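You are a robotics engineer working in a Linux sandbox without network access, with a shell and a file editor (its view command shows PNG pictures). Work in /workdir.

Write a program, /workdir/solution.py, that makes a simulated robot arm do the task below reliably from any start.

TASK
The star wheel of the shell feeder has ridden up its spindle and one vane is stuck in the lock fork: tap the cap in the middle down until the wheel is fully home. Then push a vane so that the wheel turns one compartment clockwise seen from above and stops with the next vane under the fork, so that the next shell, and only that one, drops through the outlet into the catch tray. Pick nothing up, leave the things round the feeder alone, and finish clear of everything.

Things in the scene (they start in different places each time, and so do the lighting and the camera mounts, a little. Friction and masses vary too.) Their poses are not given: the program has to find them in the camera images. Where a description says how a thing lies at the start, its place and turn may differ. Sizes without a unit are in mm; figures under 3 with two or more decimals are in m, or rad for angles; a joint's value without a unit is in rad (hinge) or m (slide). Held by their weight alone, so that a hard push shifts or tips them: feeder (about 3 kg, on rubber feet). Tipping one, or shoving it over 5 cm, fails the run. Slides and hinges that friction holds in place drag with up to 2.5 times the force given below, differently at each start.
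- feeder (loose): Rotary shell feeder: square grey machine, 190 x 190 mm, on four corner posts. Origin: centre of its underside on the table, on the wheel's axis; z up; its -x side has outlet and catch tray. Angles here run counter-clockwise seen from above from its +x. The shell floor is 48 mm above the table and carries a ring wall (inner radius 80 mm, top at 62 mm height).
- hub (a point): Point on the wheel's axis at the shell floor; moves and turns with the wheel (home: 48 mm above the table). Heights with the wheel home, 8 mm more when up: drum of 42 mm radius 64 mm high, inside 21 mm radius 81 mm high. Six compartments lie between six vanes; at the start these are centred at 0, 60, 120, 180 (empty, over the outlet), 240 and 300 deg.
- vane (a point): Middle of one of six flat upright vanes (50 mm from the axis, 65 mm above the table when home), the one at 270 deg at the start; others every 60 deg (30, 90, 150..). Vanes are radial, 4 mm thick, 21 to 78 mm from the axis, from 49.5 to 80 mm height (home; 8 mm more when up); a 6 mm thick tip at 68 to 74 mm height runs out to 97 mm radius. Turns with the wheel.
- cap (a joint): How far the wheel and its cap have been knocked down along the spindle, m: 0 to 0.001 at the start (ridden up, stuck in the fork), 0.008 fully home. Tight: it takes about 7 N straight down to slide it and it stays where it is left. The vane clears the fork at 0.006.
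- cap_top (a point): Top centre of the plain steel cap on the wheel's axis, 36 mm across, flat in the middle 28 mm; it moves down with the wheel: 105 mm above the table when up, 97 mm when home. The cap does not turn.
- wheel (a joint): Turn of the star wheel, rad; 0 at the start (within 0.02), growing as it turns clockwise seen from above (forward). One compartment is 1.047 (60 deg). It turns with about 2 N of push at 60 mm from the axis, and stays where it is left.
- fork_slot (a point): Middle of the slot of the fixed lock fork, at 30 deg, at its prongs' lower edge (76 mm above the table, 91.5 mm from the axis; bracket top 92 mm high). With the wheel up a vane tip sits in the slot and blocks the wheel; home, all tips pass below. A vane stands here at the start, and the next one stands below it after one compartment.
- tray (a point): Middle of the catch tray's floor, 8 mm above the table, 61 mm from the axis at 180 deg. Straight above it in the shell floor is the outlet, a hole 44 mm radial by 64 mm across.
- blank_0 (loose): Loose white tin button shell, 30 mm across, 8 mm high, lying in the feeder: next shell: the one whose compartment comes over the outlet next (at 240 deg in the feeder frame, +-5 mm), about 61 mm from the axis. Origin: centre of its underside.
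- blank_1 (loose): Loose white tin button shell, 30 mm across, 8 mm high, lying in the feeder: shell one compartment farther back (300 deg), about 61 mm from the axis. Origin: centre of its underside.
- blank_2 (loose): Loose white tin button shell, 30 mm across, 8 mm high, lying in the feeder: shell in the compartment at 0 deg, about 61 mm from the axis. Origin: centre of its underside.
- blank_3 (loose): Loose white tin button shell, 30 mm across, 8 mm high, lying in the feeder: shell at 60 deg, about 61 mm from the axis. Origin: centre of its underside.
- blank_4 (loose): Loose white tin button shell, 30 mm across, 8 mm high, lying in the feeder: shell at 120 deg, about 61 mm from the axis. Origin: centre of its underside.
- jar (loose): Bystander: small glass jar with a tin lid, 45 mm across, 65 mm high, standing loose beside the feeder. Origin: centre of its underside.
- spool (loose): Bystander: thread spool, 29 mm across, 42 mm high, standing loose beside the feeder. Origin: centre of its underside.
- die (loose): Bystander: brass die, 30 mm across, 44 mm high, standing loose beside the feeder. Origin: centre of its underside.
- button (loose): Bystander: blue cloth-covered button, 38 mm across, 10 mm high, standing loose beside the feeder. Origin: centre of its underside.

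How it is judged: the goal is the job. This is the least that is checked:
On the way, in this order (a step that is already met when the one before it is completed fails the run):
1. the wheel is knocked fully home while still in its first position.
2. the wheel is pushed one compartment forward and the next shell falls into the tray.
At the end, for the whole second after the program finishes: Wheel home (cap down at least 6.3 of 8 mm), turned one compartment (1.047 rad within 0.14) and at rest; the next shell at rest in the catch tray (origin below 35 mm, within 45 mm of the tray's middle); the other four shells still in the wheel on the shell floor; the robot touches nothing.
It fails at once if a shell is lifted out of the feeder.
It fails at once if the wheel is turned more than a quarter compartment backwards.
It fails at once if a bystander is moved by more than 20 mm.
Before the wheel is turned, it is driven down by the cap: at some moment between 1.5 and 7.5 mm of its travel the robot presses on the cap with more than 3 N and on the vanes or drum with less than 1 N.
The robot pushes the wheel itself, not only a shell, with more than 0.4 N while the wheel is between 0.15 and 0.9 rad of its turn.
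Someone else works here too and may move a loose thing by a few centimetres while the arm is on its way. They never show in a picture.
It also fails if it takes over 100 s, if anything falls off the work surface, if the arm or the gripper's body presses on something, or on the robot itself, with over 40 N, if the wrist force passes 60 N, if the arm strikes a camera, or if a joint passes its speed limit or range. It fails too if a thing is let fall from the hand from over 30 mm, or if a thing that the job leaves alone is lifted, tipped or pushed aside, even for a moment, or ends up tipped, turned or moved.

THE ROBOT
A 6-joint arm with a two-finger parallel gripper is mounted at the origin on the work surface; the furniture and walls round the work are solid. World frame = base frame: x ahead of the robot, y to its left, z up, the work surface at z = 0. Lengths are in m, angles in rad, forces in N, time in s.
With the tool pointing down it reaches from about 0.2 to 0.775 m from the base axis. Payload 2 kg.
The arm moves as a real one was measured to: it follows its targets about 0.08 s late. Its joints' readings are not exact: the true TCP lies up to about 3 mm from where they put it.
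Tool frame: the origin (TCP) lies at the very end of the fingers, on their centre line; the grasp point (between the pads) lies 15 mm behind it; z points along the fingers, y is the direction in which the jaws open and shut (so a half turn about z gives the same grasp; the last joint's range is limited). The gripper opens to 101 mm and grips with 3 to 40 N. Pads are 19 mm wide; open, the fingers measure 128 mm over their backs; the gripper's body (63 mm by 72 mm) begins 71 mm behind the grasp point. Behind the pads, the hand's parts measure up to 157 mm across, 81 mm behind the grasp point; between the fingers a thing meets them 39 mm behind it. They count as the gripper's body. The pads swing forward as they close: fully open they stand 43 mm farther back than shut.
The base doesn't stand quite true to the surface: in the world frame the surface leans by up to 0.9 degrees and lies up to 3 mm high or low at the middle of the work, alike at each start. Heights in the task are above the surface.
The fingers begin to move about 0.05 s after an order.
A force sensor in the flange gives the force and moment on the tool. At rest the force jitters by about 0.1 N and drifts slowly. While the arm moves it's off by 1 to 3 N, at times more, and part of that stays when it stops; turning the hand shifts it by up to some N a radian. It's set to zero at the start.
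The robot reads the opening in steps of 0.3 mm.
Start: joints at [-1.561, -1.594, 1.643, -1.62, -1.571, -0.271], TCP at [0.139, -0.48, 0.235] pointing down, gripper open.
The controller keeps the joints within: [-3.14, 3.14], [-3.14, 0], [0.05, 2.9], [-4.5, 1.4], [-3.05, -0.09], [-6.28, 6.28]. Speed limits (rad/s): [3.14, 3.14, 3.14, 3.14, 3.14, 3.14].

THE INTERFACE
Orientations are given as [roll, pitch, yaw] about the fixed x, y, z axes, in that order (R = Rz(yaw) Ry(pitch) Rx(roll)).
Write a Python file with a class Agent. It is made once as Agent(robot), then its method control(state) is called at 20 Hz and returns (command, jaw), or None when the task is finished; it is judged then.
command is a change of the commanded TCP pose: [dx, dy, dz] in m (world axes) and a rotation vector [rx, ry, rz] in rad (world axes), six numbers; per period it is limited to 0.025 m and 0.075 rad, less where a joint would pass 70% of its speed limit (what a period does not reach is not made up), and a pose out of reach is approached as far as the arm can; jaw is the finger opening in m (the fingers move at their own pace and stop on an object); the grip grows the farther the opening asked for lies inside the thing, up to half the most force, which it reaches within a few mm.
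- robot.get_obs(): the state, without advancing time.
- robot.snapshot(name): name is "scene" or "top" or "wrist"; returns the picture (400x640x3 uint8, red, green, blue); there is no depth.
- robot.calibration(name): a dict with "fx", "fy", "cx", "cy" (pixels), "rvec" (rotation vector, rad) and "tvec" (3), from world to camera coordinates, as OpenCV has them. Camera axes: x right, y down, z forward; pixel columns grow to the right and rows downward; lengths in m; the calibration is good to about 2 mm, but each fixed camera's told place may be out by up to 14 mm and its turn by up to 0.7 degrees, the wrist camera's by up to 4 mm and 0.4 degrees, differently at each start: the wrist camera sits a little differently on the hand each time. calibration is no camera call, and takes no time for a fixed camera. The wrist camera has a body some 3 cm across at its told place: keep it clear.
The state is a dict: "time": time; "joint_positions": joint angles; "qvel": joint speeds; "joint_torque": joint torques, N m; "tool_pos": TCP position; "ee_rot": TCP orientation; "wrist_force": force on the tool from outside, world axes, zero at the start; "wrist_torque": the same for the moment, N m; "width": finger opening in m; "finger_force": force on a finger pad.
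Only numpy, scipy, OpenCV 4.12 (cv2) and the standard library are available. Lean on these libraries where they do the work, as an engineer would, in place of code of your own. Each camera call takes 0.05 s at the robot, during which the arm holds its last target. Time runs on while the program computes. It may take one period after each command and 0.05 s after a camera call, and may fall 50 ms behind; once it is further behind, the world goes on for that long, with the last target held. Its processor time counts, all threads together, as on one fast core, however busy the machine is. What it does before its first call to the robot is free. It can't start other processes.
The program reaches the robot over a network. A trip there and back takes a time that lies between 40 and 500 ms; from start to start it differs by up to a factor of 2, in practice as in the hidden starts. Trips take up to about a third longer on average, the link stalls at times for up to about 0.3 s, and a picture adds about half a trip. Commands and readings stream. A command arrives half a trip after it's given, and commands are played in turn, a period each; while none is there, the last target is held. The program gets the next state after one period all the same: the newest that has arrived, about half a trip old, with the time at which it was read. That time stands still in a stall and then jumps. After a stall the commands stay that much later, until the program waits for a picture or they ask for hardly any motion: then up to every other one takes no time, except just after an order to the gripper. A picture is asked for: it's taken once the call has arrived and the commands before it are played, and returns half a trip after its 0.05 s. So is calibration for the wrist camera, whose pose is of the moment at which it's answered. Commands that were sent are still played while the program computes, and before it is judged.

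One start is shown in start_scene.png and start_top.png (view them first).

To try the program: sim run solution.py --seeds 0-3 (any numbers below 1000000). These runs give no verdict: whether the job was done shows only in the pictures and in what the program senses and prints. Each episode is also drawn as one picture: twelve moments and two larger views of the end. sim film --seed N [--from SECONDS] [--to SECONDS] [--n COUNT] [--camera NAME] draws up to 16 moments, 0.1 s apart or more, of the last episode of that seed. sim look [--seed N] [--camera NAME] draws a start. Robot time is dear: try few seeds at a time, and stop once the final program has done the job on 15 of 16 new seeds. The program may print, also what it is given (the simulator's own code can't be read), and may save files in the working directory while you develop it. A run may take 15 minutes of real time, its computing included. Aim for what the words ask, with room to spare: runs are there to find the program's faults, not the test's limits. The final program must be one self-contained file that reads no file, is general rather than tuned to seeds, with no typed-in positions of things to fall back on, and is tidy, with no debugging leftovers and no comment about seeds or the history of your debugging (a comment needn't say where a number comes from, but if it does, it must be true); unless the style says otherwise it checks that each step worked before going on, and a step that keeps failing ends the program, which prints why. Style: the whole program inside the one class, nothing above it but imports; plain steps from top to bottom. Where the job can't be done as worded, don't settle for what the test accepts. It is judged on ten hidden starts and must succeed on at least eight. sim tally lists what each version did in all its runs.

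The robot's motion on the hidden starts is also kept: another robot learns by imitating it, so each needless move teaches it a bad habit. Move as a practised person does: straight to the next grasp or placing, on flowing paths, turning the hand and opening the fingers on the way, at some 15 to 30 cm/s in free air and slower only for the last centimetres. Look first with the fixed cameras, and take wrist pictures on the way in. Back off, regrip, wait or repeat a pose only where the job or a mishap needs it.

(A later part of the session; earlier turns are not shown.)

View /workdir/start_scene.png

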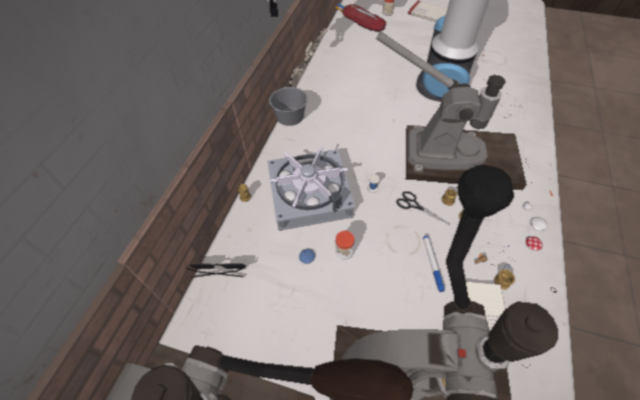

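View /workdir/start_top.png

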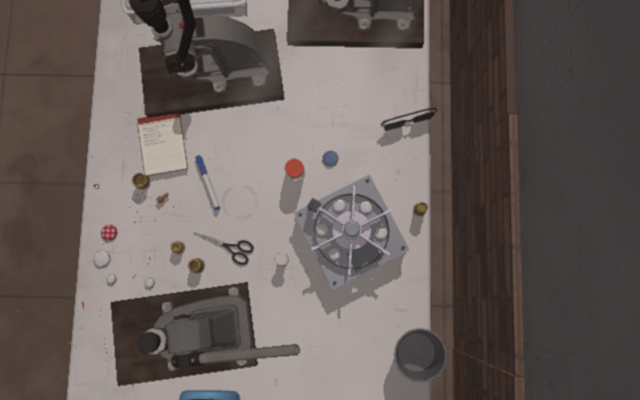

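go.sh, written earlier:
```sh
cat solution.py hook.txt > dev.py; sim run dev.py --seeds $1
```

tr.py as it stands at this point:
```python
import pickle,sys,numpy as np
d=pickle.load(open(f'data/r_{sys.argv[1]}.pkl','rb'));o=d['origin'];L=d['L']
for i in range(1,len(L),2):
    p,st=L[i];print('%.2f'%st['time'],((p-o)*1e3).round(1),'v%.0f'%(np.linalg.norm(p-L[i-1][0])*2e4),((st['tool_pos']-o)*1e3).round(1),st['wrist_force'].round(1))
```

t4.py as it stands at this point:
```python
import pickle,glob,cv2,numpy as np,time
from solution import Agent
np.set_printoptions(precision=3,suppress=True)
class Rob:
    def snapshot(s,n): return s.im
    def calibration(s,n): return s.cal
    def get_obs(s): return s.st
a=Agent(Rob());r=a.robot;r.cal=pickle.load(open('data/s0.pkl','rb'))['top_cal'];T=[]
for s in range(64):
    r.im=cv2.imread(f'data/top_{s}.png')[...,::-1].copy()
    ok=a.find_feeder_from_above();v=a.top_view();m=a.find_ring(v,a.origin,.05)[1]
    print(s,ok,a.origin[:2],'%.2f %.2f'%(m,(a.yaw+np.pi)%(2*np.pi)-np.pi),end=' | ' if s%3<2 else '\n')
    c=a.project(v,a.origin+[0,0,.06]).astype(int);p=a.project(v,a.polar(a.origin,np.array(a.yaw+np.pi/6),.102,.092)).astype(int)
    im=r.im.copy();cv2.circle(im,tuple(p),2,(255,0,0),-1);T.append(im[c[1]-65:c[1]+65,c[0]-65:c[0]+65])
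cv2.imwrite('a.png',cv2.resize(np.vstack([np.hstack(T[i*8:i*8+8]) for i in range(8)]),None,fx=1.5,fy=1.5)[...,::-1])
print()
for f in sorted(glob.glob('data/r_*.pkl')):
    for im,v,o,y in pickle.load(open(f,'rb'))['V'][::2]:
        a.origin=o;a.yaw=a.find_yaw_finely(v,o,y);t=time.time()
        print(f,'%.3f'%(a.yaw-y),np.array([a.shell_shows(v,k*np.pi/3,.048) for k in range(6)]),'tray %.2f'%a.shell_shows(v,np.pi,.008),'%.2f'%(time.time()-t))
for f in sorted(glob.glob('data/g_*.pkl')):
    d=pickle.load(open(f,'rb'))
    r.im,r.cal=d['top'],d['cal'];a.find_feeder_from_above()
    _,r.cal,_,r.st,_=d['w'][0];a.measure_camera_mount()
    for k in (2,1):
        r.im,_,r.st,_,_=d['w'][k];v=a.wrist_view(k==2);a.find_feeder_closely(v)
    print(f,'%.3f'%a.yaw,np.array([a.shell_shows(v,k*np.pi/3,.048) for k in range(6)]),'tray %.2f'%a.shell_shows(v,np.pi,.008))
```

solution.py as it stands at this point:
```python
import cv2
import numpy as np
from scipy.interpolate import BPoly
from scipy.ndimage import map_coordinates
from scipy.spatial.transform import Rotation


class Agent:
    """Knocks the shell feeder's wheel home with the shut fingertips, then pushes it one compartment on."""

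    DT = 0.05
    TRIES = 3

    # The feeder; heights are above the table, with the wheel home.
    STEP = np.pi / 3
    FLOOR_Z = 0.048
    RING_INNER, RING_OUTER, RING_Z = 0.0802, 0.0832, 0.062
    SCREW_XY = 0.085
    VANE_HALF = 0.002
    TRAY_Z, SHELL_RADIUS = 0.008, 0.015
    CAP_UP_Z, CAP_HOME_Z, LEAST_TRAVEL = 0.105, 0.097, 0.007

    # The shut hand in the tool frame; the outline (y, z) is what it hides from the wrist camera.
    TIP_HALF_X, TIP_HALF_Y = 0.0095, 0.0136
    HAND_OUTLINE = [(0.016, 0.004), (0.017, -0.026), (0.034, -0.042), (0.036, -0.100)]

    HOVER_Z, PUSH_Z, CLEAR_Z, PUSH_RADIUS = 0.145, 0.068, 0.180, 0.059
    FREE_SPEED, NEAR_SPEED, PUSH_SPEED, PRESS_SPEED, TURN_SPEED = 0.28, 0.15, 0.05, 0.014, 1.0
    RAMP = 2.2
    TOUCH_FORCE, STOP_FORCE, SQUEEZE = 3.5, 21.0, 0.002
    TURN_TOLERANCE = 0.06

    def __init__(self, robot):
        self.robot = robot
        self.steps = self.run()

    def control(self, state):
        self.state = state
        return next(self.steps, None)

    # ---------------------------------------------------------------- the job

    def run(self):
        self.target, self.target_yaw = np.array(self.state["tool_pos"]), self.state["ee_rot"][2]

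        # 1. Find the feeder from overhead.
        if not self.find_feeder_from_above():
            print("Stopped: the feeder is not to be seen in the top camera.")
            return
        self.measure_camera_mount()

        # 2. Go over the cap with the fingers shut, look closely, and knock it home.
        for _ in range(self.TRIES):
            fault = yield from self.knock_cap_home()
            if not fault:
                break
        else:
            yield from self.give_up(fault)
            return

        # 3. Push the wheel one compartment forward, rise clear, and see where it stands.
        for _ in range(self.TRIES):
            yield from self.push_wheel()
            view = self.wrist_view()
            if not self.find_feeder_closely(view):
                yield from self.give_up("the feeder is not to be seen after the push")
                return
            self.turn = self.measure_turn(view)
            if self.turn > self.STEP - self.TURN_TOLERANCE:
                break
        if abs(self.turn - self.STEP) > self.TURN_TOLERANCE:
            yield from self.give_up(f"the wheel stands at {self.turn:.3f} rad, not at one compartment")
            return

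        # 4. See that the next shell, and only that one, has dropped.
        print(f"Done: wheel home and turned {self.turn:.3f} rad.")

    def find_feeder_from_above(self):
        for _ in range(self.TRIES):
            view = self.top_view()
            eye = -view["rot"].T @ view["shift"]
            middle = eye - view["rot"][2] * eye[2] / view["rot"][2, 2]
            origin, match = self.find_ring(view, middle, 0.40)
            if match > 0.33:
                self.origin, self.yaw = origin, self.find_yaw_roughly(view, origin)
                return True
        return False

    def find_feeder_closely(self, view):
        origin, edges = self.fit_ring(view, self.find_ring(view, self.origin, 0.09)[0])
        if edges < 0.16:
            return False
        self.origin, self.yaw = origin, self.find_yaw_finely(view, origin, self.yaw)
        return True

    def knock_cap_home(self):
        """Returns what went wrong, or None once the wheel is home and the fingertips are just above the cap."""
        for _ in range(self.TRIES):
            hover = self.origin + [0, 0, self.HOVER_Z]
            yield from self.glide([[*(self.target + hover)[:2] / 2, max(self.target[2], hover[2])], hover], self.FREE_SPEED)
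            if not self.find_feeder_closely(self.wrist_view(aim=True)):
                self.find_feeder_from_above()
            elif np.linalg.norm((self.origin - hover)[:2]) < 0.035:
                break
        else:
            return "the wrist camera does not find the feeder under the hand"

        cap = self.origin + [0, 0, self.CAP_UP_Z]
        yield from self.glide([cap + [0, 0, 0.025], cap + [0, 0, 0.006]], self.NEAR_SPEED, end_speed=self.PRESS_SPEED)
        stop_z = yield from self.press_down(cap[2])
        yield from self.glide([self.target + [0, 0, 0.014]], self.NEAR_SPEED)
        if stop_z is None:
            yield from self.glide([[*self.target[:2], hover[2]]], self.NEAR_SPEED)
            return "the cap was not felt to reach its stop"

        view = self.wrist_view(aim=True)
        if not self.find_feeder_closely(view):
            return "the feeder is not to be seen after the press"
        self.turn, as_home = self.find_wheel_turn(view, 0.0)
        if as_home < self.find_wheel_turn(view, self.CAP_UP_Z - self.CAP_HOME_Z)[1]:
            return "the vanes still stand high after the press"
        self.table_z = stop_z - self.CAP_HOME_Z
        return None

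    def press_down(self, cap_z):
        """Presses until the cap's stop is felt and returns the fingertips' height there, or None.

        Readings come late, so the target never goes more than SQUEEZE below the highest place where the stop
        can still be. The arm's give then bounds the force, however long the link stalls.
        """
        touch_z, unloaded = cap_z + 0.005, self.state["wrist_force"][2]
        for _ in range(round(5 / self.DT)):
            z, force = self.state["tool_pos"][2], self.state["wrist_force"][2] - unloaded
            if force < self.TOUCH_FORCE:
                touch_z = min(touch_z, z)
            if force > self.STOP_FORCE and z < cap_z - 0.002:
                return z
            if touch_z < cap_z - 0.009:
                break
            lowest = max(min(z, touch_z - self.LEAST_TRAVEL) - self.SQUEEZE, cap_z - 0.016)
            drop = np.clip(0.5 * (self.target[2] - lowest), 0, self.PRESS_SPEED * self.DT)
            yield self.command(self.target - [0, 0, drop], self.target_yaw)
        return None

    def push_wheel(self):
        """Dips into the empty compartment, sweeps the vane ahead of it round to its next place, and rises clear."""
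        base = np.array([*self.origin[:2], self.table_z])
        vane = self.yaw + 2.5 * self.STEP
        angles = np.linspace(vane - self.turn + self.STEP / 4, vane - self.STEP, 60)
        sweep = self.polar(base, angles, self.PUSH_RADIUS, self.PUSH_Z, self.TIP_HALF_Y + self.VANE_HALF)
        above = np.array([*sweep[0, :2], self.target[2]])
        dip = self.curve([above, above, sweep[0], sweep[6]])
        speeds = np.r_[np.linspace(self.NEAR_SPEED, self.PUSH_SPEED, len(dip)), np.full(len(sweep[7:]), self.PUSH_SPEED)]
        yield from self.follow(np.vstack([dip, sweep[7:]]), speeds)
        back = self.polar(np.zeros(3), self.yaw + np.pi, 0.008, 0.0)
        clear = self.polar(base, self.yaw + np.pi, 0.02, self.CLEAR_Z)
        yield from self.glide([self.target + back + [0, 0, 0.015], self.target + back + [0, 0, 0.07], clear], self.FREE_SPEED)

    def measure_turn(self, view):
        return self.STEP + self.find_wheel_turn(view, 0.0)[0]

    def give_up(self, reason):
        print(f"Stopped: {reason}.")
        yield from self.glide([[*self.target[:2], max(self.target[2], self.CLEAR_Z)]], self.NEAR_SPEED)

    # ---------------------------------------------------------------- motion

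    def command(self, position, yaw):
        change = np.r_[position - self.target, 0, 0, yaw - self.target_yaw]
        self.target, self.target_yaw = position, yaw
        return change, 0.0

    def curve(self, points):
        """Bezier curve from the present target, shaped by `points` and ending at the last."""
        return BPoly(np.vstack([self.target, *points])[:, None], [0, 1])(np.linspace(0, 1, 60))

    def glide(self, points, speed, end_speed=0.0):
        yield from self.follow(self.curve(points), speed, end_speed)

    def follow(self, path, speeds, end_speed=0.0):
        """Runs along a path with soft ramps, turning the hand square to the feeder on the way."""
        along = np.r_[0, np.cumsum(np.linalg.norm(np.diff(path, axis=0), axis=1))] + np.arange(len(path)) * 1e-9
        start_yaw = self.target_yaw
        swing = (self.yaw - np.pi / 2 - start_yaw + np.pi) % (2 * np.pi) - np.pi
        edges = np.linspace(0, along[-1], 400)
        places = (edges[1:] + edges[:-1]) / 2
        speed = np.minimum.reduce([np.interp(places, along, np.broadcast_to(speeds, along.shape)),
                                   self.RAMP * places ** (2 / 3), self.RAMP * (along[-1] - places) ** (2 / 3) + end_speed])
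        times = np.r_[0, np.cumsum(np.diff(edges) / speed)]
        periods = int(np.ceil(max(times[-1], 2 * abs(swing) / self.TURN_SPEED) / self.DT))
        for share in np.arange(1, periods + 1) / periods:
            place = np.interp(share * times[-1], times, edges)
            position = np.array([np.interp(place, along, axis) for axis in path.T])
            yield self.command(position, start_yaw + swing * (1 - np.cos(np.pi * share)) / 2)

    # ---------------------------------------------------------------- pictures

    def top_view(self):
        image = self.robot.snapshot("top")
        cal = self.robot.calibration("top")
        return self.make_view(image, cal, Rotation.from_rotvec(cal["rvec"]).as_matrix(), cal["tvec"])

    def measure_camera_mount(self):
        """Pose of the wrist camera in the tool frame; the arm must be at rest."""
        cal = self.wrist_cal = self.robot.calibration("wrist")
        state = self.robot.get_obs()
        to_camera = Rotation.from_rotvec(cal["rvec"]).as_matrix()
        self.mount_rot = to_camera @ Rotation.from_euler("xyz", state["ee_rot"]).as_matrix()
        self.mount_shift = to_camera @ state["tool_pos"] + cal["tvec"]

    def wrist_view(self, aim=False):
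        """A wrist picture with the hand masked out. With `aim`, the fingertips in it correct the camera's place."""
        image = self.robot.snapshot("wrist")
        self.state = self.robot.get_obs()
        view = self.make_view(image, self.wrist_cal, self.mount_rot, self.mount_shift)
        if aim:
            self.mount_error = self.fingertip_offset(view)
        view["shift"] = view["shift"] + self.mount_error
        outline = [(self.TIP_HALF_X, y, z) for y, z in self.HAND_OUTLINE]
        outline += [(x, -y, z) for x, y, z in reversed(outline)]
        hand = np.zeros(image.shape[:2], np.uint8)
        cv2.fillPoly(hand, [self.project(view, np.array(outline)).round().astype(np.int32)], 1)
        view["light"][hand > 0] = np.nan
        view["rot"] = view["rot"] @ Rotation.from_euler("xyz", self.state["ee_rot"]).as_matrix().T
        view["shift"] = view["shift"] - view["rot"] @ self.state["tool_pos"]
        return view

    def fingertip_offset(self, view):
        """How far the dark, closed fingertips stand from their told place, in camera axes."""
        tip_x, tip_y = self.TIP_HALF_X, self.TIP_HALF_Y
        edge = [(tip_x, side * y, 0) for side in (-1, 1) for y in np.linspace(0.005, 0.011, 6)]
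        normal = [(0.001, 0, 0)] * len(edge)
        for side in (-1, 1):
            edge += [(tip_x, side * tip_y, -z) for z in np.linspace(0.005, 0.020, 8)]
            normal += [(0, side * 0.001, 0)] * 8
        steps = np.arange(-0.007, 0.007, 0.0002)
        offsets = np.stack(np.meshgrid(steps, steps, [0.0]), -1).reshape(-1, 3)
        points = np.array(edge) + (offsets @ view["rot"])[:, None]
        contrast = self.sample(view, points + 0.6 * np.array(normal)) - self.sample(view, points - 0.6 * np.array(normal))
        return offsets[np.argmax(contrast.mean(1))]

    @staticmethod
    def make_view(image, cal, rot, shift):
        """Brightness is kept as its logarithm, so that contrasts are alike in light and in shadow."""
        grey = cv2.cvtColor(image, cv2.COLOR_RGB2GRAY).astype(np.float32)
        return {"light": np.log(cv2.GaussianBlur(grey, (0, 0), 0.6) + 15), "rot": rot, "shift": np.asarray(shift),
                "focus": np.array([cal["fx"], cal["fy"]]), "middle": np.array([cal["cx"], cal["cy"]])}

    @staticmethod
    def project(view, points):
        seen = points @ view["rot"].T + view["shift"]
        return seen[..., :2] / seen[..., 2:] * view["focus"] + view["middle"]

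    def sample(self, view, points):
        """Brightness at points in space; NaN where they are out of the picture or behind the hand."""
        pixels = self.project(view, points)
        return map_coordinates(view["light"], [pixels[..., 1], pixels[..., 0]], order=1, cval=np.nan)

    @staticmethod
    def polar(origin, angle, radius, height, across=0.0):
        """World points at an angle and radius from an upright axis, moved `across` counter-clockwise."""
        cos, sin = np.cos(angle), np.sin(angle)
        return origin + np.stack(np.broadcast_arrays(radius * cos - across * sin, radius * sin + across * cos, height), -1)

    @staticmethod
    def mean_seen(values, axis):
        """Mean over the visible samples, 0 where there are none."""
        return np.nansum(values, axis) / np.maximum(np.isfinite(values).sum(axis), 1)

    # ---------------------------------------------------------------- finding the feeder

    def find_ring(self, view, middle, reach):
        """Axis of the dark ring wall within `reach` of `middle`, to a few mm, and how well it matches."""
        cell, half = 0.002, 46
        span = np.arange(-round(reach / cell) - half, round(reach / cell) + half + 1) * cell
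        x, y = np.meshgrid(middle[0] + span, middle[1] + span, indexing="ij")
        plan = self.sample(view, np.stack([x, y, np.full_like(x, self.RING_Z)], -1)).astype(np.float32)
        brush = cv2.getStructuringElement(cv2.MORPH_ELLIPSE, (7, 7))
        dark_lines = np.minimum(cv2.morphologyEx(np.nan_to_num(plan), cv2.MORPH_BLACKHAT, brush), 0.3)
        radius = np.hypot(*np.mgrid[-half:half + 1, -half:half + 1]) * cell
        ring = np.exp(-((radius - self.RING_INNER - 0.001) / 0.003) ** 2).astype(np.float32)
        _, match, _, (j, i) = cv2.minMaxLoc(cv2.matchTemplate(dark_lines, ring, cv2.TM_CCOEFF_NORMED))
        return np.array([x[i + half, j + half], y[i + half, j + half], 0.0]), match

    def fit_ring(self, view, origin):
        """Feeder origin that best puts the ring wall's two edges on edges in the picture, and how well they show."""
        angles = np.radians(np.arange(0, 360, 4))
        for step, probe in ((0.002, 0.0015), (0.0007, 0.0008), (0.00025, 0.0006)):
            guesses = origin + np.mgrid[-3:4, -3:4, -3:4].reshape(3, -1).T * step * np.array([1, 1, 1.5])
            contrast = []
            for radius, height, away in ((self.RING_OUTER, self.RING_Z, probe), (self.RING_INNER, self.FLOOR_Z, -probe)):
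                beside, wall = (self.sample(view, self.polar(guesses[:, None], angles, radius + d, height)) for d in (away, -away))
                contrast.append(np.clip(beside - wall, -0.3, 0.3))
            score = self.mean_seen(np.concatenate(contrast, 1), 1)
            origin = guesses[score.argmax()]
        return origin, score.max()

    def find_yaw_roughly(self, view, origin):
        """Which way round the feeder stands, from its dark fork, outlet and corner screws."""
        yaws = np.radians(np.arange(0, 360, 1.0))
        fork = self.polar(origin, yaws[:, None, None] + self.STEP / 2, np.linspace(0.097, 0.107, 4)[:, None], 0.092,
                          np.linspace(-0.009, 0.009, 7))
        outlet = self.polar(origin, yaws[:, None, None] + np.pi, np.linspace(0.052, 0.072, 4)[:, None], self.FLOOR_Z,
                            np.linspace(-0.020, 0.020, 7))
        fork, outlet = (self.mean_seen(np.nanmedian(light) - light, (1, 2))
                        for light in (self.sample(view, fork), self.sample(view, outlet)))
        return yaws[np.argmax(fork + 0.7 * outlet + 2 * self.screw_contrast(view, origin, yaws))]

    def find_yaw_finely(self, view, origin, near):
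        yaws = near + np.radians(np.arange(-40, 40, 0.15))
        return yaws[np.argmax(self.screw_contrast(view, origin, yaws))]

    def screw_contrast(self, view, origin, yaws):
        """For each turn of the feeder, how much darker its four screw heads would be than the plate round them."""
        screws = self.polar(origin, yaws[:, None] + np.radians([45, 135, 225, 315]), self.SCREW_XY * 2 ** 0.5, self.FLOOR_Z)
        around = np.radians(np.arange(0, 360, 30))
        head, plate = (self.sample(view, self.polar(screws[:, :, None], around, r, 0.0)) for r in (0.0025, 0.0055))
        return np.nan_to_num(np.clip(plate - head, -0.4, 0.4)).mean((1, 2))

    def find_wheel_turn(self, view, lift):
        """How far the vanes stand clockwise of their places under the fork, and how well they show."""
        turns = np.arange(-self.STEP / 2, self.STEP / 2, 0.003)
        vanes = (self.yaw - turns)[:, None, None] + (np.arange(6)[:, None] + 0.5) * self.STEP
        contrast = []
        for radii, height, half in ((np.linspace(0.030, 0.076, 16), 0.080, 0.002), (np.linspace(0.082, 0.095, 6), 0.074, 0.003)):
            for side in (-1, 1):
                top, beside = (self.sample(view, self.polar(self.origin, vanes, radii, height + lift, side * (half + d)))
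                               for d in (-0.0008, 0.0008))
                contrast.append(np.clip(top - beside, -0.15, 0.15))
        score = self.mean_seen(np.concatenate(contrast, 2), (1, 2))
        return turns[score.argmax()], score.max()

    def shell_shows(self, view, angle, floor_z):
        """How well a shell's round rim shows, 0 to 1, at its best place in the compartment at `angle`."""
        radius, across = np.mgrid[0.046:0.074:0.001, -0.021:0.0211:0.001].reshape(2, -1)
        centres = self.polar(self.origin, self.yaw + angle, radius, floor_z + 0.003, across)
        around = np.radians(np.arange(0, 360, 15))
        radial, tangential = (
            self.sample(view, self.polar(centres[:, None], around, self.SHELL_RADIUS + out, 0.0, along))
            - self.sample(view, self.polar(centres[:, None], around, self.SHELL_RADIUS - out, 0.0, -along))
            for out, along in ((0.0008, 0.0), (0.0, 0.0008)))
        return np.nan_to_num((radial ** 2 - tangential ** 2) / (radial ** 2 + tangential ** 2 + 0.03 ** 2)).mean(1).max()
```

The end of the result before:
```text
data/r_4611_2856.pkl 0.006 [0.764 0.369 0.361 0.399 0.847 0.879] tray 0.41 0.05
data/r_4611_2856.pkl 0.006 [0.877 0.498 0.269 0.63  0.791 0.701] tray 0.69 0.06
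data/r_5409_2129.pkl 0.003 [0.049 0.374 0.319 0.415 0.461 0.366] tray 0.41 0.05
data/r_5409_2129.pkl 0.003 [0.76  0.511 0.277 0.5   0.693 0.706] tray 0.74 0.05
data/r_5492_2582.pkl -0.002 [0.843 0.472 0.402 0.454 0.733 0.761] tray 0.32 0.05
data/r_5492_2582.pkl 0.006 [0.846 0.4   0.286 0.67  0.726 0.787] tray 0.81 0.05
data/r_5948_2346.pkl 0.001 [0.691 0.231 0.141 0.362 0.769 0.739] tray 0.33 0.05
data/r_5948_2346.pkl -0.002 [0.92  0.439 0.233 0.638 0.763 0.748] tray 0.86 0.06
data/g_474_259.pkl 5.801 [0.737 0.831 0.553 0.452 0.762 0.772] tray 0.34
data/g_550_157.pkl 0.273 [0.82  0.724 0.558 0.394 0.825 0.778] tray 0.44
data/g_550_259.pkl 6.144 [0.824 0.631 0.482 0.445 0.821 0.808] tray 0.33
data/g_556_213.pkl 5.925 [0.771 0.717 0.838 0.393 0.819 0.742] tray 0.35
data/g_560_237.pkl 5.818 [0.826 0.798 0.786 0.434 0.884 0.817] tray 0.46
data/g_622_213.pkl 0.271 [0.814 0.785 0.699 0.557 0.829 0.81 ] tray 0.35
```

```bash
cd /workdir; python3 - <<'E'
s=open('solution.py').read()
def rep(a,b):
    global s
    assert s.count(a)==1,a
    s=s.replace(a,b)
rep('''            self.turn = self.measure_turn(view)
''','''            self.turn = self.STEP + self.find_wheel_turn(view, 0.0)[0]
''')
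rep('''    def measure_turn(self, view):
        return self.STEP + self.find_wheel_turn(view, 0.0)[0]
''','''    def check_shells(self, view):
        """Returns what is wrong with the shells after the turn, or None."""
        if self.shell_shows(view, np.pi, self.TRAY_Z) < self.SHELL_SEEN:
            return "no shell is to be seen in the tray"
        for degrees in (240, 300, 0, 60):
            if self.shell_shows(view, np.radians(degrees), self.FLOOR_Z) < self.SHELL_SEEN:
                return f"no shell is to be seen in the compartment at {degrees} deg"
        return None
''')
rep('''        print(f"Done: wheel home and turned {self.turn:.3f} rad.")
''','''        fault = self.check_shells(view) and self.check_shells(self.wrist_view())
        if fault:
            print(f"Stopped: the wheel is home and turned {self.turn:.3f} rad, but {fault}.")
            return
        print(f"Done: wheel home and turned {self.turn:.3f} rad, one shell in the tray, four in the wheel.")
''')
rep('''                touch_z = min(touch_z, z)
''','''                touch_z = max(min(touch_z, z), cap_z - 0.003)
''')
rep('''            if touch_z < cap_z - 0.009:
                break
            lowest = max(min(z, touch_z - self.LEAST_TRAVEL) - self.SQUEEZE, cap_z - 0.016)
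''','''            if z < cap_z - 0.014:
                break
            lowest = min(z, touch_z - self.LEAST_TRAVEL) - self.SQUEEZE
''')
rep("self.TIP_HALF_Y + self.VANE_HALF)","self.TIP_HALF_Y + self.VANE_HALF - self.PUSH_GIVE)")
rep('''        yield from self.follow(np.vstack([dip, sweep[7:]]), speeds)
        back = self.polar(np.zeros(3), self.yaw + np.pi, 0.008, 0.0)
        clear = self.polar(base, self.yaw + np.pi, 0.02, self.CLEAR_Z)
        yield from self.glide([self.target + back + [0, 0, 0.015], self.target + back + [0, 0, 0.07], clear], self.FREE_SPEED)
''','''        unloaded = self.state["wrist_force"]
        release = sweep[-8]
        for command in self.follow(np.vstack([dip, sweep[7:]]), speeds):
            yield command
            if np.linalg.norm(self.state["wrist_force"] - unloaded) > self.JAM_FORCE:
                release = self.state["tool_pos"]
                break
        clear = self.polar(base, self.yaw + np.pi, 0.02, self.CLEAR_Z)
        yield from self.glide([release + [0, 0, 0.015], release + [0, 0, 0.080], clear], self.FREE_SPEED)
''')
rep('''        self.turn, as_home = self.find_wheel_turn(view, 0.0)
''','''        self.turn, as_home = self.find_wheel_turn(view, 0.0)
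''')
rep('''        self.table_z = stop_z''','''        if abs(self.turn) > 2 * self.TURN_TOLERANCE:
            return "no vane stands under the fork after the press"
        self.table_z = stop_z''')
a=s.index('    HOVER_Z, PUSH_Z');b=s.index('    def __init__')
s=s[:a]+'''    # Fingertip heights above the table, and where the fingertips meet the vane.
    HOVER_Z, PUSH_Z, CLEAR_Z = 0.145, 0.068, 0.215
    PUSH_RADIUS, PUSH_GIVE = 0.059, 0.001

    # Speeds; near a stop, speed = RAMP * distance ** (2 / 3), which is constant jerk.
    FREE_SPEED, NEAR_SPEED, PUSH_SPEED, PRESS_SPEED = 0.28, 0.15, 0.05, 0.014
    TURN_SPEED, RAMP = 1.0, 2.2

    # The cap slides with at most 17.5 N, so more means its stop. The arm gives about 1 mm per 15 N.
    TOUCH_FORCE, STOP_FORCE, JAM_FORCE, SQUEEZE = 3.5, 21.0, 15.0, 0.002

    # What counts as seen in a picture, and as turned far enough.
    RING_SEEN, EDGES_SEEN, SHELL_SEEN = 0.33, 0.13, 0.53
    TURN_TOLERANCE = 0.06

'''+s[b:]
rep("match > 0.33","match > self.RING_SEEN");rep("edges < 0.16","edges < self.EDGES_SEEN")
open('solution.py','w').write(s)
E
cat >> hook.txt <<'E'
    def shell_shows(s,*a):
        r=super().shell_shows(*a);print('shell %.2f'%r,end=' ');return r
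    def find_wheel_turn(s,v,l):
        r=super().find_wheel_turn(v,l);print('  wheel lift',l,np.round(r,3));return r
E
sed -i 's/^import pickle$/import pickle\nnp.set_printoptions(suppress=True)/' hook.txt
bash go.sh 20,23,25,44,45,60,2,15
```

```text
seed 20: ran (13.68 s, 0.23 s of it while the program computed)
  peaks (forces smoothed over 0.04 s; joint_speed as a share of its limit): {'wrist_N': 28.93, 'joint_speed': 0.24}
  printed:
    top True [ 0.528  -0.1994  0.    ] 0.035
    t=3.8 True [ 0.5304 -0.1876  0.0016] yaw 0.020 edges 0.20 mount [ 0.0008 -0.0004]
    stop-vs-vision -0.1
    t=7.6 True [ 0.5289 -0.1881  0.0026] yaw 0.026 edges 0.23 mount [ 0.0008 -0.0004]
      wheel lift 0.0 [-0.005  0.098]
      wheel lift 0.007999999999999993 [0.073 0.029]
    t=12.1 True [ 0.5294 -0.1886  0.002 ] yaw 0.017 edges 0.20 mount [ 0.0008 -0.0004]
      wheel lift 0.0 [-0.014  0.113]
    shell 0.83 shell 0.75 shell 0.79 shell 0.79 shell 0.56 Done: wheel home and turned 1.034 rad, one shell in the tray, four in the wheel.
    log 5293_1886
seed 23: ran (12.82 s, 0.19 s of it while the program computed)
  peaks (forces smoothed over 0.04 s; joint_speed as a share of its limit): {'wrist_N': 27.78, 'joint_speed': 0.33}
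  printed:
    top True [ 0.5306 -0.2293  0.    ] 5.882
    t=3.3 True [ 0.5306 -0.2215  0.003 ] yaw 5.893 edges 0.21 mount [0.0014 0.0014]
    stop-vs-vision -1.3
    t=6.8 True [ 0.5293 -0.2218  0.004 ] yaw 5.897 edges 0.24 mount [0.0014 0.0014]
      wheel lift 0.0 [-0.011  0.123]
      wheel lift 0.007999999999999993 [-0.05  0.03]
    t=11.3 True [ 0.5289 -0.2225  0.0033] yaw 5.890 edges 0.23 mount [0.0014 0.0014]
      wheel lift 0.0 [-0.005  0.135]
    shell 0.72 shell 0.79 shell 0.71 shell 0.70 shell 0.64 Done: wheel home and turned 1.043 rad, one shell in the tray, four in the wheel.
    log 5288_2224
seed 25: ran (13.89 s, 0.26 s of it while the program computed)
  peaks (forces smoothed over 0.04 s; joint_speed as a share of its limit): {'wrist_N': 26.65, 'joint_speed': 0.27}
  printed:
    top True [ 0.526  -0.2816  0.    ] 6.161
    t=3.7 True [ 0.5402 -0.2801  0.    ] yaw 6.141 edges 0.22 mount [-0.0018  0.001 ]
    stop-vs-vision 2.2
    t=7.8 True [ 0.5385 -0.2801  0.0016] yaw 6.152 edges 0.23 mount [-0.0018  0.001 ]
      wheel lift 0.0 [0.01 0.13]
      wheel lift 0.007999999999999993 [-0.029  0.039]
    t=12.3 True [ 0.5387 -0.2816  0.001 ] yaw 6.151 edges 0.22 mount [-0.0018  0.001 ]
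      wheel lift 0.0 [-0.002  0.141]
    shell 0.91 shell 0.78 shell 0.73 shell 0.83 shell 0.62 Done: wheel home and turned 1.046 rad, one shell in the tray, four in the wheel.
    log 5387_2816
seed 44: ran (13.69 s, 0.36 s of it while the program computed)
  peaks (forces smoothed over 0.04 s; joint_speed as a share of its limit): {'wrist_N': 24.35, 'joint_speed': 0.25}
  printed:
    top True [ 0.5991 -0.2588  0.    ] 0.471
    t=3.8 True [ 0.5908 -0.2633  0.0033] yaw 0.459 edges 0.26 mount [-0.0018  0.0006]
    stop-vs-vision -0.9
    t=7.7 True [ 0.5895 -0.264   0.0047] yaw 0.465 edges 0.26 mount [-0.0016  0.0008]
      wheel lift 0.0 [-0.002  0.107]
      wheel lift 0.007999999999999993 [-0.047  0.028]
    t=12.1 True [ 0.5895 -0.2642  0.0038] yaw 0.461 edges 0.25 mount [-0.0016  0.0008]
      wheel lift 0.0 [-0.014  0.111]
    shell 0.86 shell 0.74 shell 0.86 shell 0.83 shell 0.58 Done: wheel home and turned 1.034 rad, one shell in the tray, four in the wheel.
    log 5895_2642
seed 45: ran (12.48 s, 0.28 s of it while the program computed)
  peaks (forces smoothed over 0.04 s; joint_speed as a share of its limit): {'wrist_N': 30.29, 'joint_speed': 0.23}
  printed:
    top True [ 0.4894 -0.2516  0.    ] 0.314
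    t=3.3 True [ 0.4776 -0.2388 -0.0021] yaw 0.307 edges 0.17 mount [0.0008 0.001 ]
    stop-vs-vision 3.6
    t=6.6 True [ 0.4763 -0.2388 -0.0004] yaw 0.305 edges 0.21 mount [0.001 0.001]
      wheel lift 0.0 [0.019 0.131]
      wheel lift 0.007999999999999993 [-0.029  0.031]
    t=10.9 True [ 0.4763 -0.2397 -0.0016] yaw 0.306 edges 0.22 mount [0.001 0.001]
      wheel lift 0.0 [-0.008  0.136]
    shell 0.88 shell 0.78 shell 0.78 shell 0.84 shell 0.66 Done: wheel home and turned 1.040 rad, one shell in the tray, four in the wheel.
    log 4762_2397
seed 60: ran (12.61 s, 0.27 s of it while the program computed)
  peaks (forces smoothed over 0.04 s; joint_speed as a share of its limit): {'wrist_N': 26.01, 'joint_speed': 0.25}
  printed:
    top True [ 0.5624 -0.2819  0.    ] 0.489
    t=3.3 True [ 0.5493 -0.2766  0.0007] yaw 0.482 edges 0.20 mount [ 0.0032 -0.0038]
    stop-vs-vision 1.5
    t=6.8 True [ 0.5475 -0.2771  0.002 ] yaw 0.483 edges 0.23 mount [ 0.0032 -0.0038]
      wheel lift 0.0 [-0.002  0.13 ]
      wheel lift 0.007999999999999993 [-0.014  0.029]
    t=11.1 True [ 0.5478 -0.2781  0.0012] yaw 0.489 edges 0.23 mount [ 0.0032 -0.0038]
      wheel lift 0.0 [0.004 0.132]
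    shell 0.91 shell 0.77 shell 0.73 shell 0.83 shell 0.69 Done: wheel home and turned 1.052 rad, one shell in the tray, four in the wheel.
    log 5477_2781
seed 2: ran (13.35 s, 0.21 s of it while the program computed)
  peaks (forces smoothed over 0.04 s; joint_speed as a share of its limit): {'wrist_N': 27.53, 'joint_speed': 0.33}
  printed:
    top True [ 0.5529 -0.2099  0.    ] 5.864
    t=3.7 True [ 0.5429 -0.2116 -0.0009] yaw 5.868 edges 0.24 mount [0.0018 0.002 ]
    stop-vs-vision 2.6
    t=7.3 True [ 0.5414 -0.2121  0.0004] yaw 5.871 edges 0.24 mount [0.0014 0.002 ]
      wheel lift 0.0 [0.01  0.104]
      wheel lift 0.007999999999999993 [0.052 0.025]
    t=11.8 True [ 0.5407 -0.2129 -0.0004] yaw 5.867 edges 0.22 mount [0.0014 0.002 ]
      wheel lift 0.0 [-0.005  0.112]
    shell 0.69 shell 0.75 shell 0.76 shell 0.76 shell 0.69 Done: wheel home and turned 1.043 rad, one shell in the tray, four in the wheel.
    log 5406_2129
seed 15: ran (13.92 s, 0.21 s of it while the program computed)
  peaks (forces smoothed over 0.04 s; joint_speed as a share of its limit): {'wrist_N': 24.94, 'joint_speed': 0.34}
  printed:
    top True [ 0.5613 -0.2381  0.    ] 5.829
    t=3.9 True [ 0.562  -0.2457  0.0023] yaw 5.825 edges 0.26 mount [-0.003  -0.0004]
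    stop-vs-vision -0.3
    t=7.8 True [ 0.56   -0.2464  0.004 ] yaw 5.826 edges 0.24 mount [-0.003  -0.0004]
      wheel lift 0.0 [0.007 0.098]
      wheel lift 0.007999999999999993 [-0.041  0.026]
    t=12.3 True [ 0.56   -0.2468  0.0037] yaw 5.822 edges 0.24 mount [-0.003  -0.0004]
      wheel lift 0.0 [0.001 0.09 ]
    shell 0.64 shell 0.83 shell 0.84 shell 0.84 shell 0.61 Done: wheel home and turned 1.049 rad, one shell in the tray, four in the wheel.
    log 5599_2468
seed 2 drawn, picture: /workdir/pics/film_28_2.png
seed 15 drawn, picture: /workdir/pics/film_28_15.png
seed 20 drawn, picture: /workdir/pics/film_28_20.png
seed 23 drawn, picture: /workdir/pics/film_28_23.png
seed 25 drawn, picture: /workdir/pics/film_28_25.png
seed 44 drawn, picture: /workdir/pics/film_28_44.png
seed 45 drawn, picture: /workdir/pics/film_28_45.png
seed 60 drawn, picture: /workdir/pics/film_28_60.png
8 run
```

```bash
cd /workdir; python3 - <<'E'
s=open('solution.py').read()
def rep(a,b):
    global s
    assert s.count(a)==1,a
    s=s.replace(a,b)
a=s.index('        touch_z, unloaded = cap_z');b=s.index('    def push_wheel')
s=s[:a]+'''        travel = 0.0 if self.cap_touched else self.LEAST_TRAVEL
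        touch_z, unloaded = cap_z + 0.007, self.state["wrist_force"][2]
        for _ in range(round(15 / self.DT)):
            z, force = self.state["tool_pos"][2], self.state["wrist_force"][2] - unloaded
            if force < self.TOUCH_FORCE:
                touch_z = max(min(touch_z, z), cap_z - 0.003)
            else:
                self.cap_touched = True
            if force > self.STOP_FORCE and z < touch_z - 0.7 * travel:
                return z
            if z < cap_z - 0.014:
                break
            lowest = min(z, touch_z - travel) - self.SQUEEZE
            drop = np.clip(0.5 * (self.target[2] - lowest), 0, self.PRESS_SPEED * self.DT)
            yield self.command(self.target - [0, 0, drop], self.target_yaw)
        return None

'''+s[b:]
rep("        self.steps = self.run()\n","        self.cap_touched = False\n        self.steps = self.run()\n")
rep("cap + [0, 0, 0.006]]","cap + [0, 0, 0.007]]")
rep("self.yaw + np.pi, 0.02, self.CLEAR_Z","self.yaw + np.pi, 0.03, self.CLEAR_Z")
open('solution.py','w').write(s)
E
cat > fault.txt <<'E'

B2=Agent
class Agent(B2):
    n=0;k=0;top=0
    def find_feeder_from_above(s):
        r=super().find_feeder_from_above();s.top+=1
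        if s.top==1: s.origin=s.origin+TOP
        return r
    def find_feeder_closely(s,v):
        r=super().find_feeder_closely(v);s.n+=1
        if s.n==NTH: s.origin=s.origin+LATE
        return r
    def push_wheel(s):
        s.k+=1;s.PUSH_GIVE=SHORT if s.k==1 else B2.PUSH_GIVE
        yield from super().push_wheel()
    def press_down(s,z):
        r=yield from super().press_down(z)
        if REPRESS and not getattr(s,'again',0): s.again=1;return None
        return r
E
mk(){ (cat solution.py hook.txt fault.txt; echo "$1") > $2; }
mk "TOP=[0,-.055,0];NTH=0;LATE=0;SHORT=-.012;REPRESS=0" f1.py
mk "TOP=[-.03,.045,0];NTH=0;LATE=0;SHORT=.001;REPRESS=1" f2.py
mk "TOP=[0,0,0];NTH=1;LATE=[.038,0,0];SHORT=.001;REPRESS=0" f3.py
sim run f1.py --seeds 45; sim run f2.py --seeds 46; sim run f3.py --seeds 52
```

```text
seed 45: ran (18.32 s, 0.31 s of it while the program computed)
  peaks (forces smoothed over 0.04 s; joint_speed as a share of its limit): {'wrist_N': 29.89, 'joint_speed': 0.23}
  printed:
    top True [ 0.4894 -0.2516  0.    ] 0.314
    t=3.2 True [ 0.4783 -0.2388 -0.0022] yaw 0.291 edges 0.13 mount [0.001 0.001]
    t=4.6 True [ 0.4763 -0.2384 -0.0016] yaw 0.300 edges 0.21 mount [0.001 0.001]
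    stop-vs-vision 3.1
    t=7.9 True [ 0.4761 -0.2391 -0.0004] yaw 0.304 edges 0.22 mount [0.0008 0.001 ]
      wheel lift 0.0 [0.016 0.132]
      wheel lift 0.007999999999999993 [-0.032  0.028]
    t=12.4 True [ 0.4763 -0.2398 -0.0017] yaw 0.307 edges 0.23 mount [0.0008 0.001 ]
      wheel lift 0.0 [-0.2   0.14]
    t=16.8 True [ 0.4761 -0.2398 -0.0018] yaw 0.305 edges 0.22 mount [0.0008 0.001 ]
      wheel lift 0.0 [-0.017  0.139]
    shell 0.90 shell 0.84 shell 0.80 shell 0.82 shell 0.79 Done: wheel home and turned 1.031 rad, one shell in the tray, four in the wheel.
    log 4760_2397
seed 45 drawn, picture: /workdir/pics/film_29_45.png
1 run
seed 46: ran (21.79 s, 0.37 s of it while the program computed)
  peaks (forces smoothed over 0.04 s; joint_speed as a share of its limit): {'wrist_N': 24.41, 'joint_speed': 0.22}
  printed:
    top True [ 0.6155 -0.2317  0.    ] 0.122
    t=3.7 True [ 0.6146 -0.2251  0.0017] yaw 0.118 edges 0.24 mount [ 0.0002 -0.0034]
    t=5.0 True [ 0.6139 -0.2254  0.0016] yaw 0.124 edges 0.23 mount [ 0.0004 -0.0034]
    stop-vs-vision 0.6
    t=9.8 True [ 0.6134 -0.2249  0.0013] yaw 0.120 edges 0.24 mount [ 0.0004 -0.0034]
    stop-vs-vision 0.9
    t=15.8 True [ 0.613  -0.2245  0.0023] yaw 0.120 edges 0.23 mount [ 0.0002 -0.0034]
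      wheel lift 0.0 [-0.011  0.137]
      wheel lift 0.007999999999999993 [-0.05   0.029]
    t=20.2 True [ 0.6134 -0.2259  0.0014] yaw 0.119 edges 0.21 mount [ 0.0002 -0.0034]
      wheel lift 0.0 [-0.008  0.124]
    shell 0.89 shell 0.77 shell 0.81 shell 0.80 shell 0.71 Done: wheel home and turned 1.040 rad, one shell in the tray, four in the wheel.
    log 6134_2258
seed 46 drawn, picture: /workdir/pics/film_30_46.png
1 run
seed 52: ran (15.19 s, 0.33 s of it while the program computed)
  peaks (forces smoothed over 0.04 s; joint_speed as a share of its limit): {'wrist_N': 26.58, 'joint_speed': 0.34}
  printed:
    top True [ 0.5738 -0.2179  0.    ] 5.794
    t=3.5 True [ 0.5736 -0.2026 -0.003 ] yaw 5.788 edges 0.22 mount [0.0008 0.001 ]
    t=4.7 True [ 0.5713 -0.2024 -0.0026] yaw 5.770 edges 0.26 mount [-0.0004  0.001 ]
    t=5.9 True [ 0.5713 -0.2033 -0.0026] yaw 5.781 edges 0.26 mount [0.0008 0.001 ]
    stop-vs-vision 4.4
    t=9.3 True [ 0.5709 -0.2026 -0.002 ] yaw 5.790 edges 0.26 mount [-0.0004  0.001 ]
      wheel lift 0.0 [0.022 0.135]
      wheel lift 0.007999999999999993 [0.067 0.04 ]
    t=13.7 True [ 0.5706 -0.2033 -0.0023] yaw 5.778 edges 0.25 mount [-0.0004  0.001 ]
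      wheel lift 0.0 [-0.017  0.139]
    shell 0.82 shell 0.76 shell 0.75 shell 0.72 shell 0.76 Done: wheel home and turned 1.031 rad, one shell in the tray, four in the wheel.
    log 5706_2033
seed 52 drawn, picture: /workdir/pics/film_31_52.png
1 run
```

```bash
cd /workdir; python3 - <<'E'
s=open('solution.py').read()
a="            if z < cap_z - 0.014:\n"
assert a in s
s=s.replace(a,"            if z < cap_z - (0.015 if self.cap_touched else 0.008):\n")
open('solution.py','w').write(s)
E
cat > t5.py <<'E'
import pickle,glob,cv2,numpy as np,time
from solution import Agent
a=Agent(None);rng=np.random.default_rng(0);M=[];F=[];E=[];S=[]
orig=cv2.matchTemplate
def mt(*x):
    r=orig(*x);global last;last=r.copy();return r
cv2.matchTemplate=mt
for f in sorted(glob.glob('data/r_*.pkl')):
    V=pickle.load(open(f,'rb'))['V'];o=V[-1][2];y=V[-1][3]
    for im,v,_,_ in V:
        c,m=a.find_ring(v,o,.09);_,_,_,p=cv2.minMaxLoc(last);cv2.circle(last,p,8,0,-1)
        M.append((m,last.max(),np.linalg.norm((c-o)[:2])*1e3));E.append(a.fit_ring(v,c)[1])
        q=rng.uniform(0,6.3);F.append(a.fit_ring(v,o+rng.uniform(.015,.08)*np.array([np.cos(q),np.sin(q),0]))[1])
        ys=np.radians(np.arange(-40,40,.15));sc=a.screw_contrast(v,o,y+ys);S.append((sc.max(),sc[abs(ys)>.07].max()))
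M=np.array(M);S=np.array(S);print(M[np.argsort(M[:,0]/M[:,1])[:8]].round(2),M[:,2].max());print(np.sort(E)[:6],np.sort(F)[-6:]);print(S[np.argsort(S[:,0]/S[:,1])[:6]].round(3))
E
python3 t5.py
(cat solution.py hook.txt fault.txt; echo "TOP=[.02,0,0];NTH=1;LATE=[.040,0,0];SHORT=.001;REPRESS=0") > f3.py; sim run f3.py --seeds 47
```

```text
[[0.32 0.2  2.  ]
 [0.28 0.18 2.  ]
 [0.27 0.16 2.  ]
 [0.35 0.22 0.  ]
 [0.27 0.16 2.  ]
 [0.3  0.18 0.  ]
 [0.29 0.17 0.  ]
 [0.25 0.15 0.  ]] 4.0000000000000036
[0.11011551 0.17351806 0.19759433 0.19920965 0.20069133 0.20116351] [0.03677264 0.03900104 0.03948912 0.04350982 0.04457333 0.05824419]
[[0.128 0.107]
 [0.109 0.063]
 [0.158 0.064]
 [0.114 0.045]
 [0.173 0.067]
 [0.169 0.062]]
seed 47: ran (20.77 s, 0.31 s of it while the program computed)
  peaks (forces smoothed over 0.04 s; joint_speed as a share of its limit): {'wrist_N': 24.81, 'joint_speed': 0.31}
  printed:
    top True [ 0.6003 -0.1595  0.    ] 5.882
    t=4.4 True [ 0.5896 -0.1698 -0.0014] yaw 5.875 edges 0.26 mount [ 0.0008 -0.0028]
    stop-vs-vision None
    t=9.1 True [ 0.5869 -0.1702 -0.0014] yaw 5.873 edges 0.27 mount [-0.0002 -0.0028]
    t=10.5 True [ 0.5871 -0.1707 -0.0016] yaw 5.892 edges 0.25 mount [ 0.0008 -0.0028]
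    stop-vs-vision 3.2
    t=14.6 True [ 0.5878 -0.1707 -0.0007] yaw 5.890 edges 0.27 mount [ 0.0006 -0.0028]
      wheel lift 0.0 [0.025 0.094]
      wheel lift 0.007999999999999993 [0.088 0.021]
    t=19.1 True [ 0.5871 -0.1711 -0.0017] yaw 5.881 edges 0.26 mount [ 0.0006 -0.0028]
      wheel lift 0.0 [-0.017  0.1  ]
    shell 0.74 shell 0.72 shell 0.79 shell 0.84 shell 0.81 Done: wheel home and turned 1.031 rad, one shell in the tray, four in the wheel.
    log 5871_1711
seed 47 drawn, picture: /workdir/pics/film_32_47.png
1 run
```

```bash
cd /workdir; python3 t4.py | head -22 > before.txt; python3 - <<'E'
s=open('solution.py').read()
def rep(a,b):
    global s
    assert s.count(a)==1,a
    s=s.replace(a,b)
rep("0.33, 0.13, 0.53","0.33, 0.09, 0.53")
rep("        return np.nan_to_num(np.clip(plate - head, -0.4, 0.4)).mean((1, 2))","        return np.percentile(np.nan_to_num(np.clip(plate - head, 0, 0.6)), 30, axis=2).mean(1)")
rep('''        contrast = self.sample(view, points + 0.6 * np.array(normal)) - self.sample(view, points - 0.6 * np.array(normal))
        return offsets[np.argmax(contrast.mean(1))]''','''        contrast = (self.sample(view, points + normal) - self.sample(view, points - normal)).mean(1)
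        return offsets[contrast > 0.92 * contrast.max()].mean(0)''')
open('solution.py','w').write(s)
E
python3 t5.py | tail -6; python3 t4.py | head -22 > after.txt; diff before.txt after.txt
cat > t6.py <<'E'
import pickle,glob,numpy as np
from solution import Agent
class Rob:
    def calibration(s,n): return s.cal
    def get_obs(s): return s.st
a=Agent(Rob());d=pickle.load(open('data/g_474_259.pkl','rb'));_,a.robot.cal,_,a.robot.st,_=d['w'][0];a.measure_camera_mount()
for f in sorted(glob.glob('data/r_*.pkl')):
    V=pickle.load(open(f,'rb'))['V']
    print(f,[(a.fingertip_offset(a.make_view(v[0],a.wrist_cal,a.mount_rot,a.mount_shift))[:2]*1e3).round(1).tolist() for v in V[:-1]])
E
python3 t6.py
```

```text
[[0.157 0.093]
 [0.13  0.069]
 [0.15  0.061]
 [0.15  0.053]
 [0.15  0.05 ]
 [0.159 0.041]]
data/r_4611_2856.pkl [[1.7, 1.8], [1.7, 1.7]]
data/r_4760_2397.pkl [[0.7, 1.0], [0.5, 1.0], [0.6, 1.0], [0.5, 0.9]]
data/r_4762_2397.pkl [[0.5, 1.0], [0.7, 1.0]]
data/r_5288_2224.pkl [[1.3, 1.3], [1.3, 1.3]]
data/r_5293_1886.pkl [[0.8, -0.4], [0.8, -0.4]]
data/r_5387_2816.pkl [[-1.9, 0.9], [-1.9, 0.9]]
data/r_5406_2129.pkl [[1.4, 2.0], [1.3, 2.0]]
data/r_5409_2129.pkl [[1.4, 2.0], [1.5, 2.0]]
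data/r_5477_2781.pkl [[3.1, -3.8], [3.1, -3.8]]
data/r_5492_2582.pkl [[-2.0, 0.9], [-2.0, 0.9]]
data/r_5599_2468.pkl [[-2.9, -0.5], [-2.9, -0.4]]
data/r_5706_2033.pkl [[0.2, 1.2], [0.1, 1.1], [0.3, 1.1], [0.1, 1.1]]
data/r_5871_1711.pkl [[0.3, -2.7], [0.2, -2.7], [0.3, -2.6], [0.3, -2.7]]
data/r_5895_2642.pkl [[-1.8, 0.7], [-1.7, 0.7]]
data/r_5948_2346.pkl [[0.8, -0.5], [0.8, -0.5]]
data/r_6134_2258.pkl [[0.2, -3.6], [0.3, -3.5], [0.3, -3.5], [0.1, -3.5]]
```

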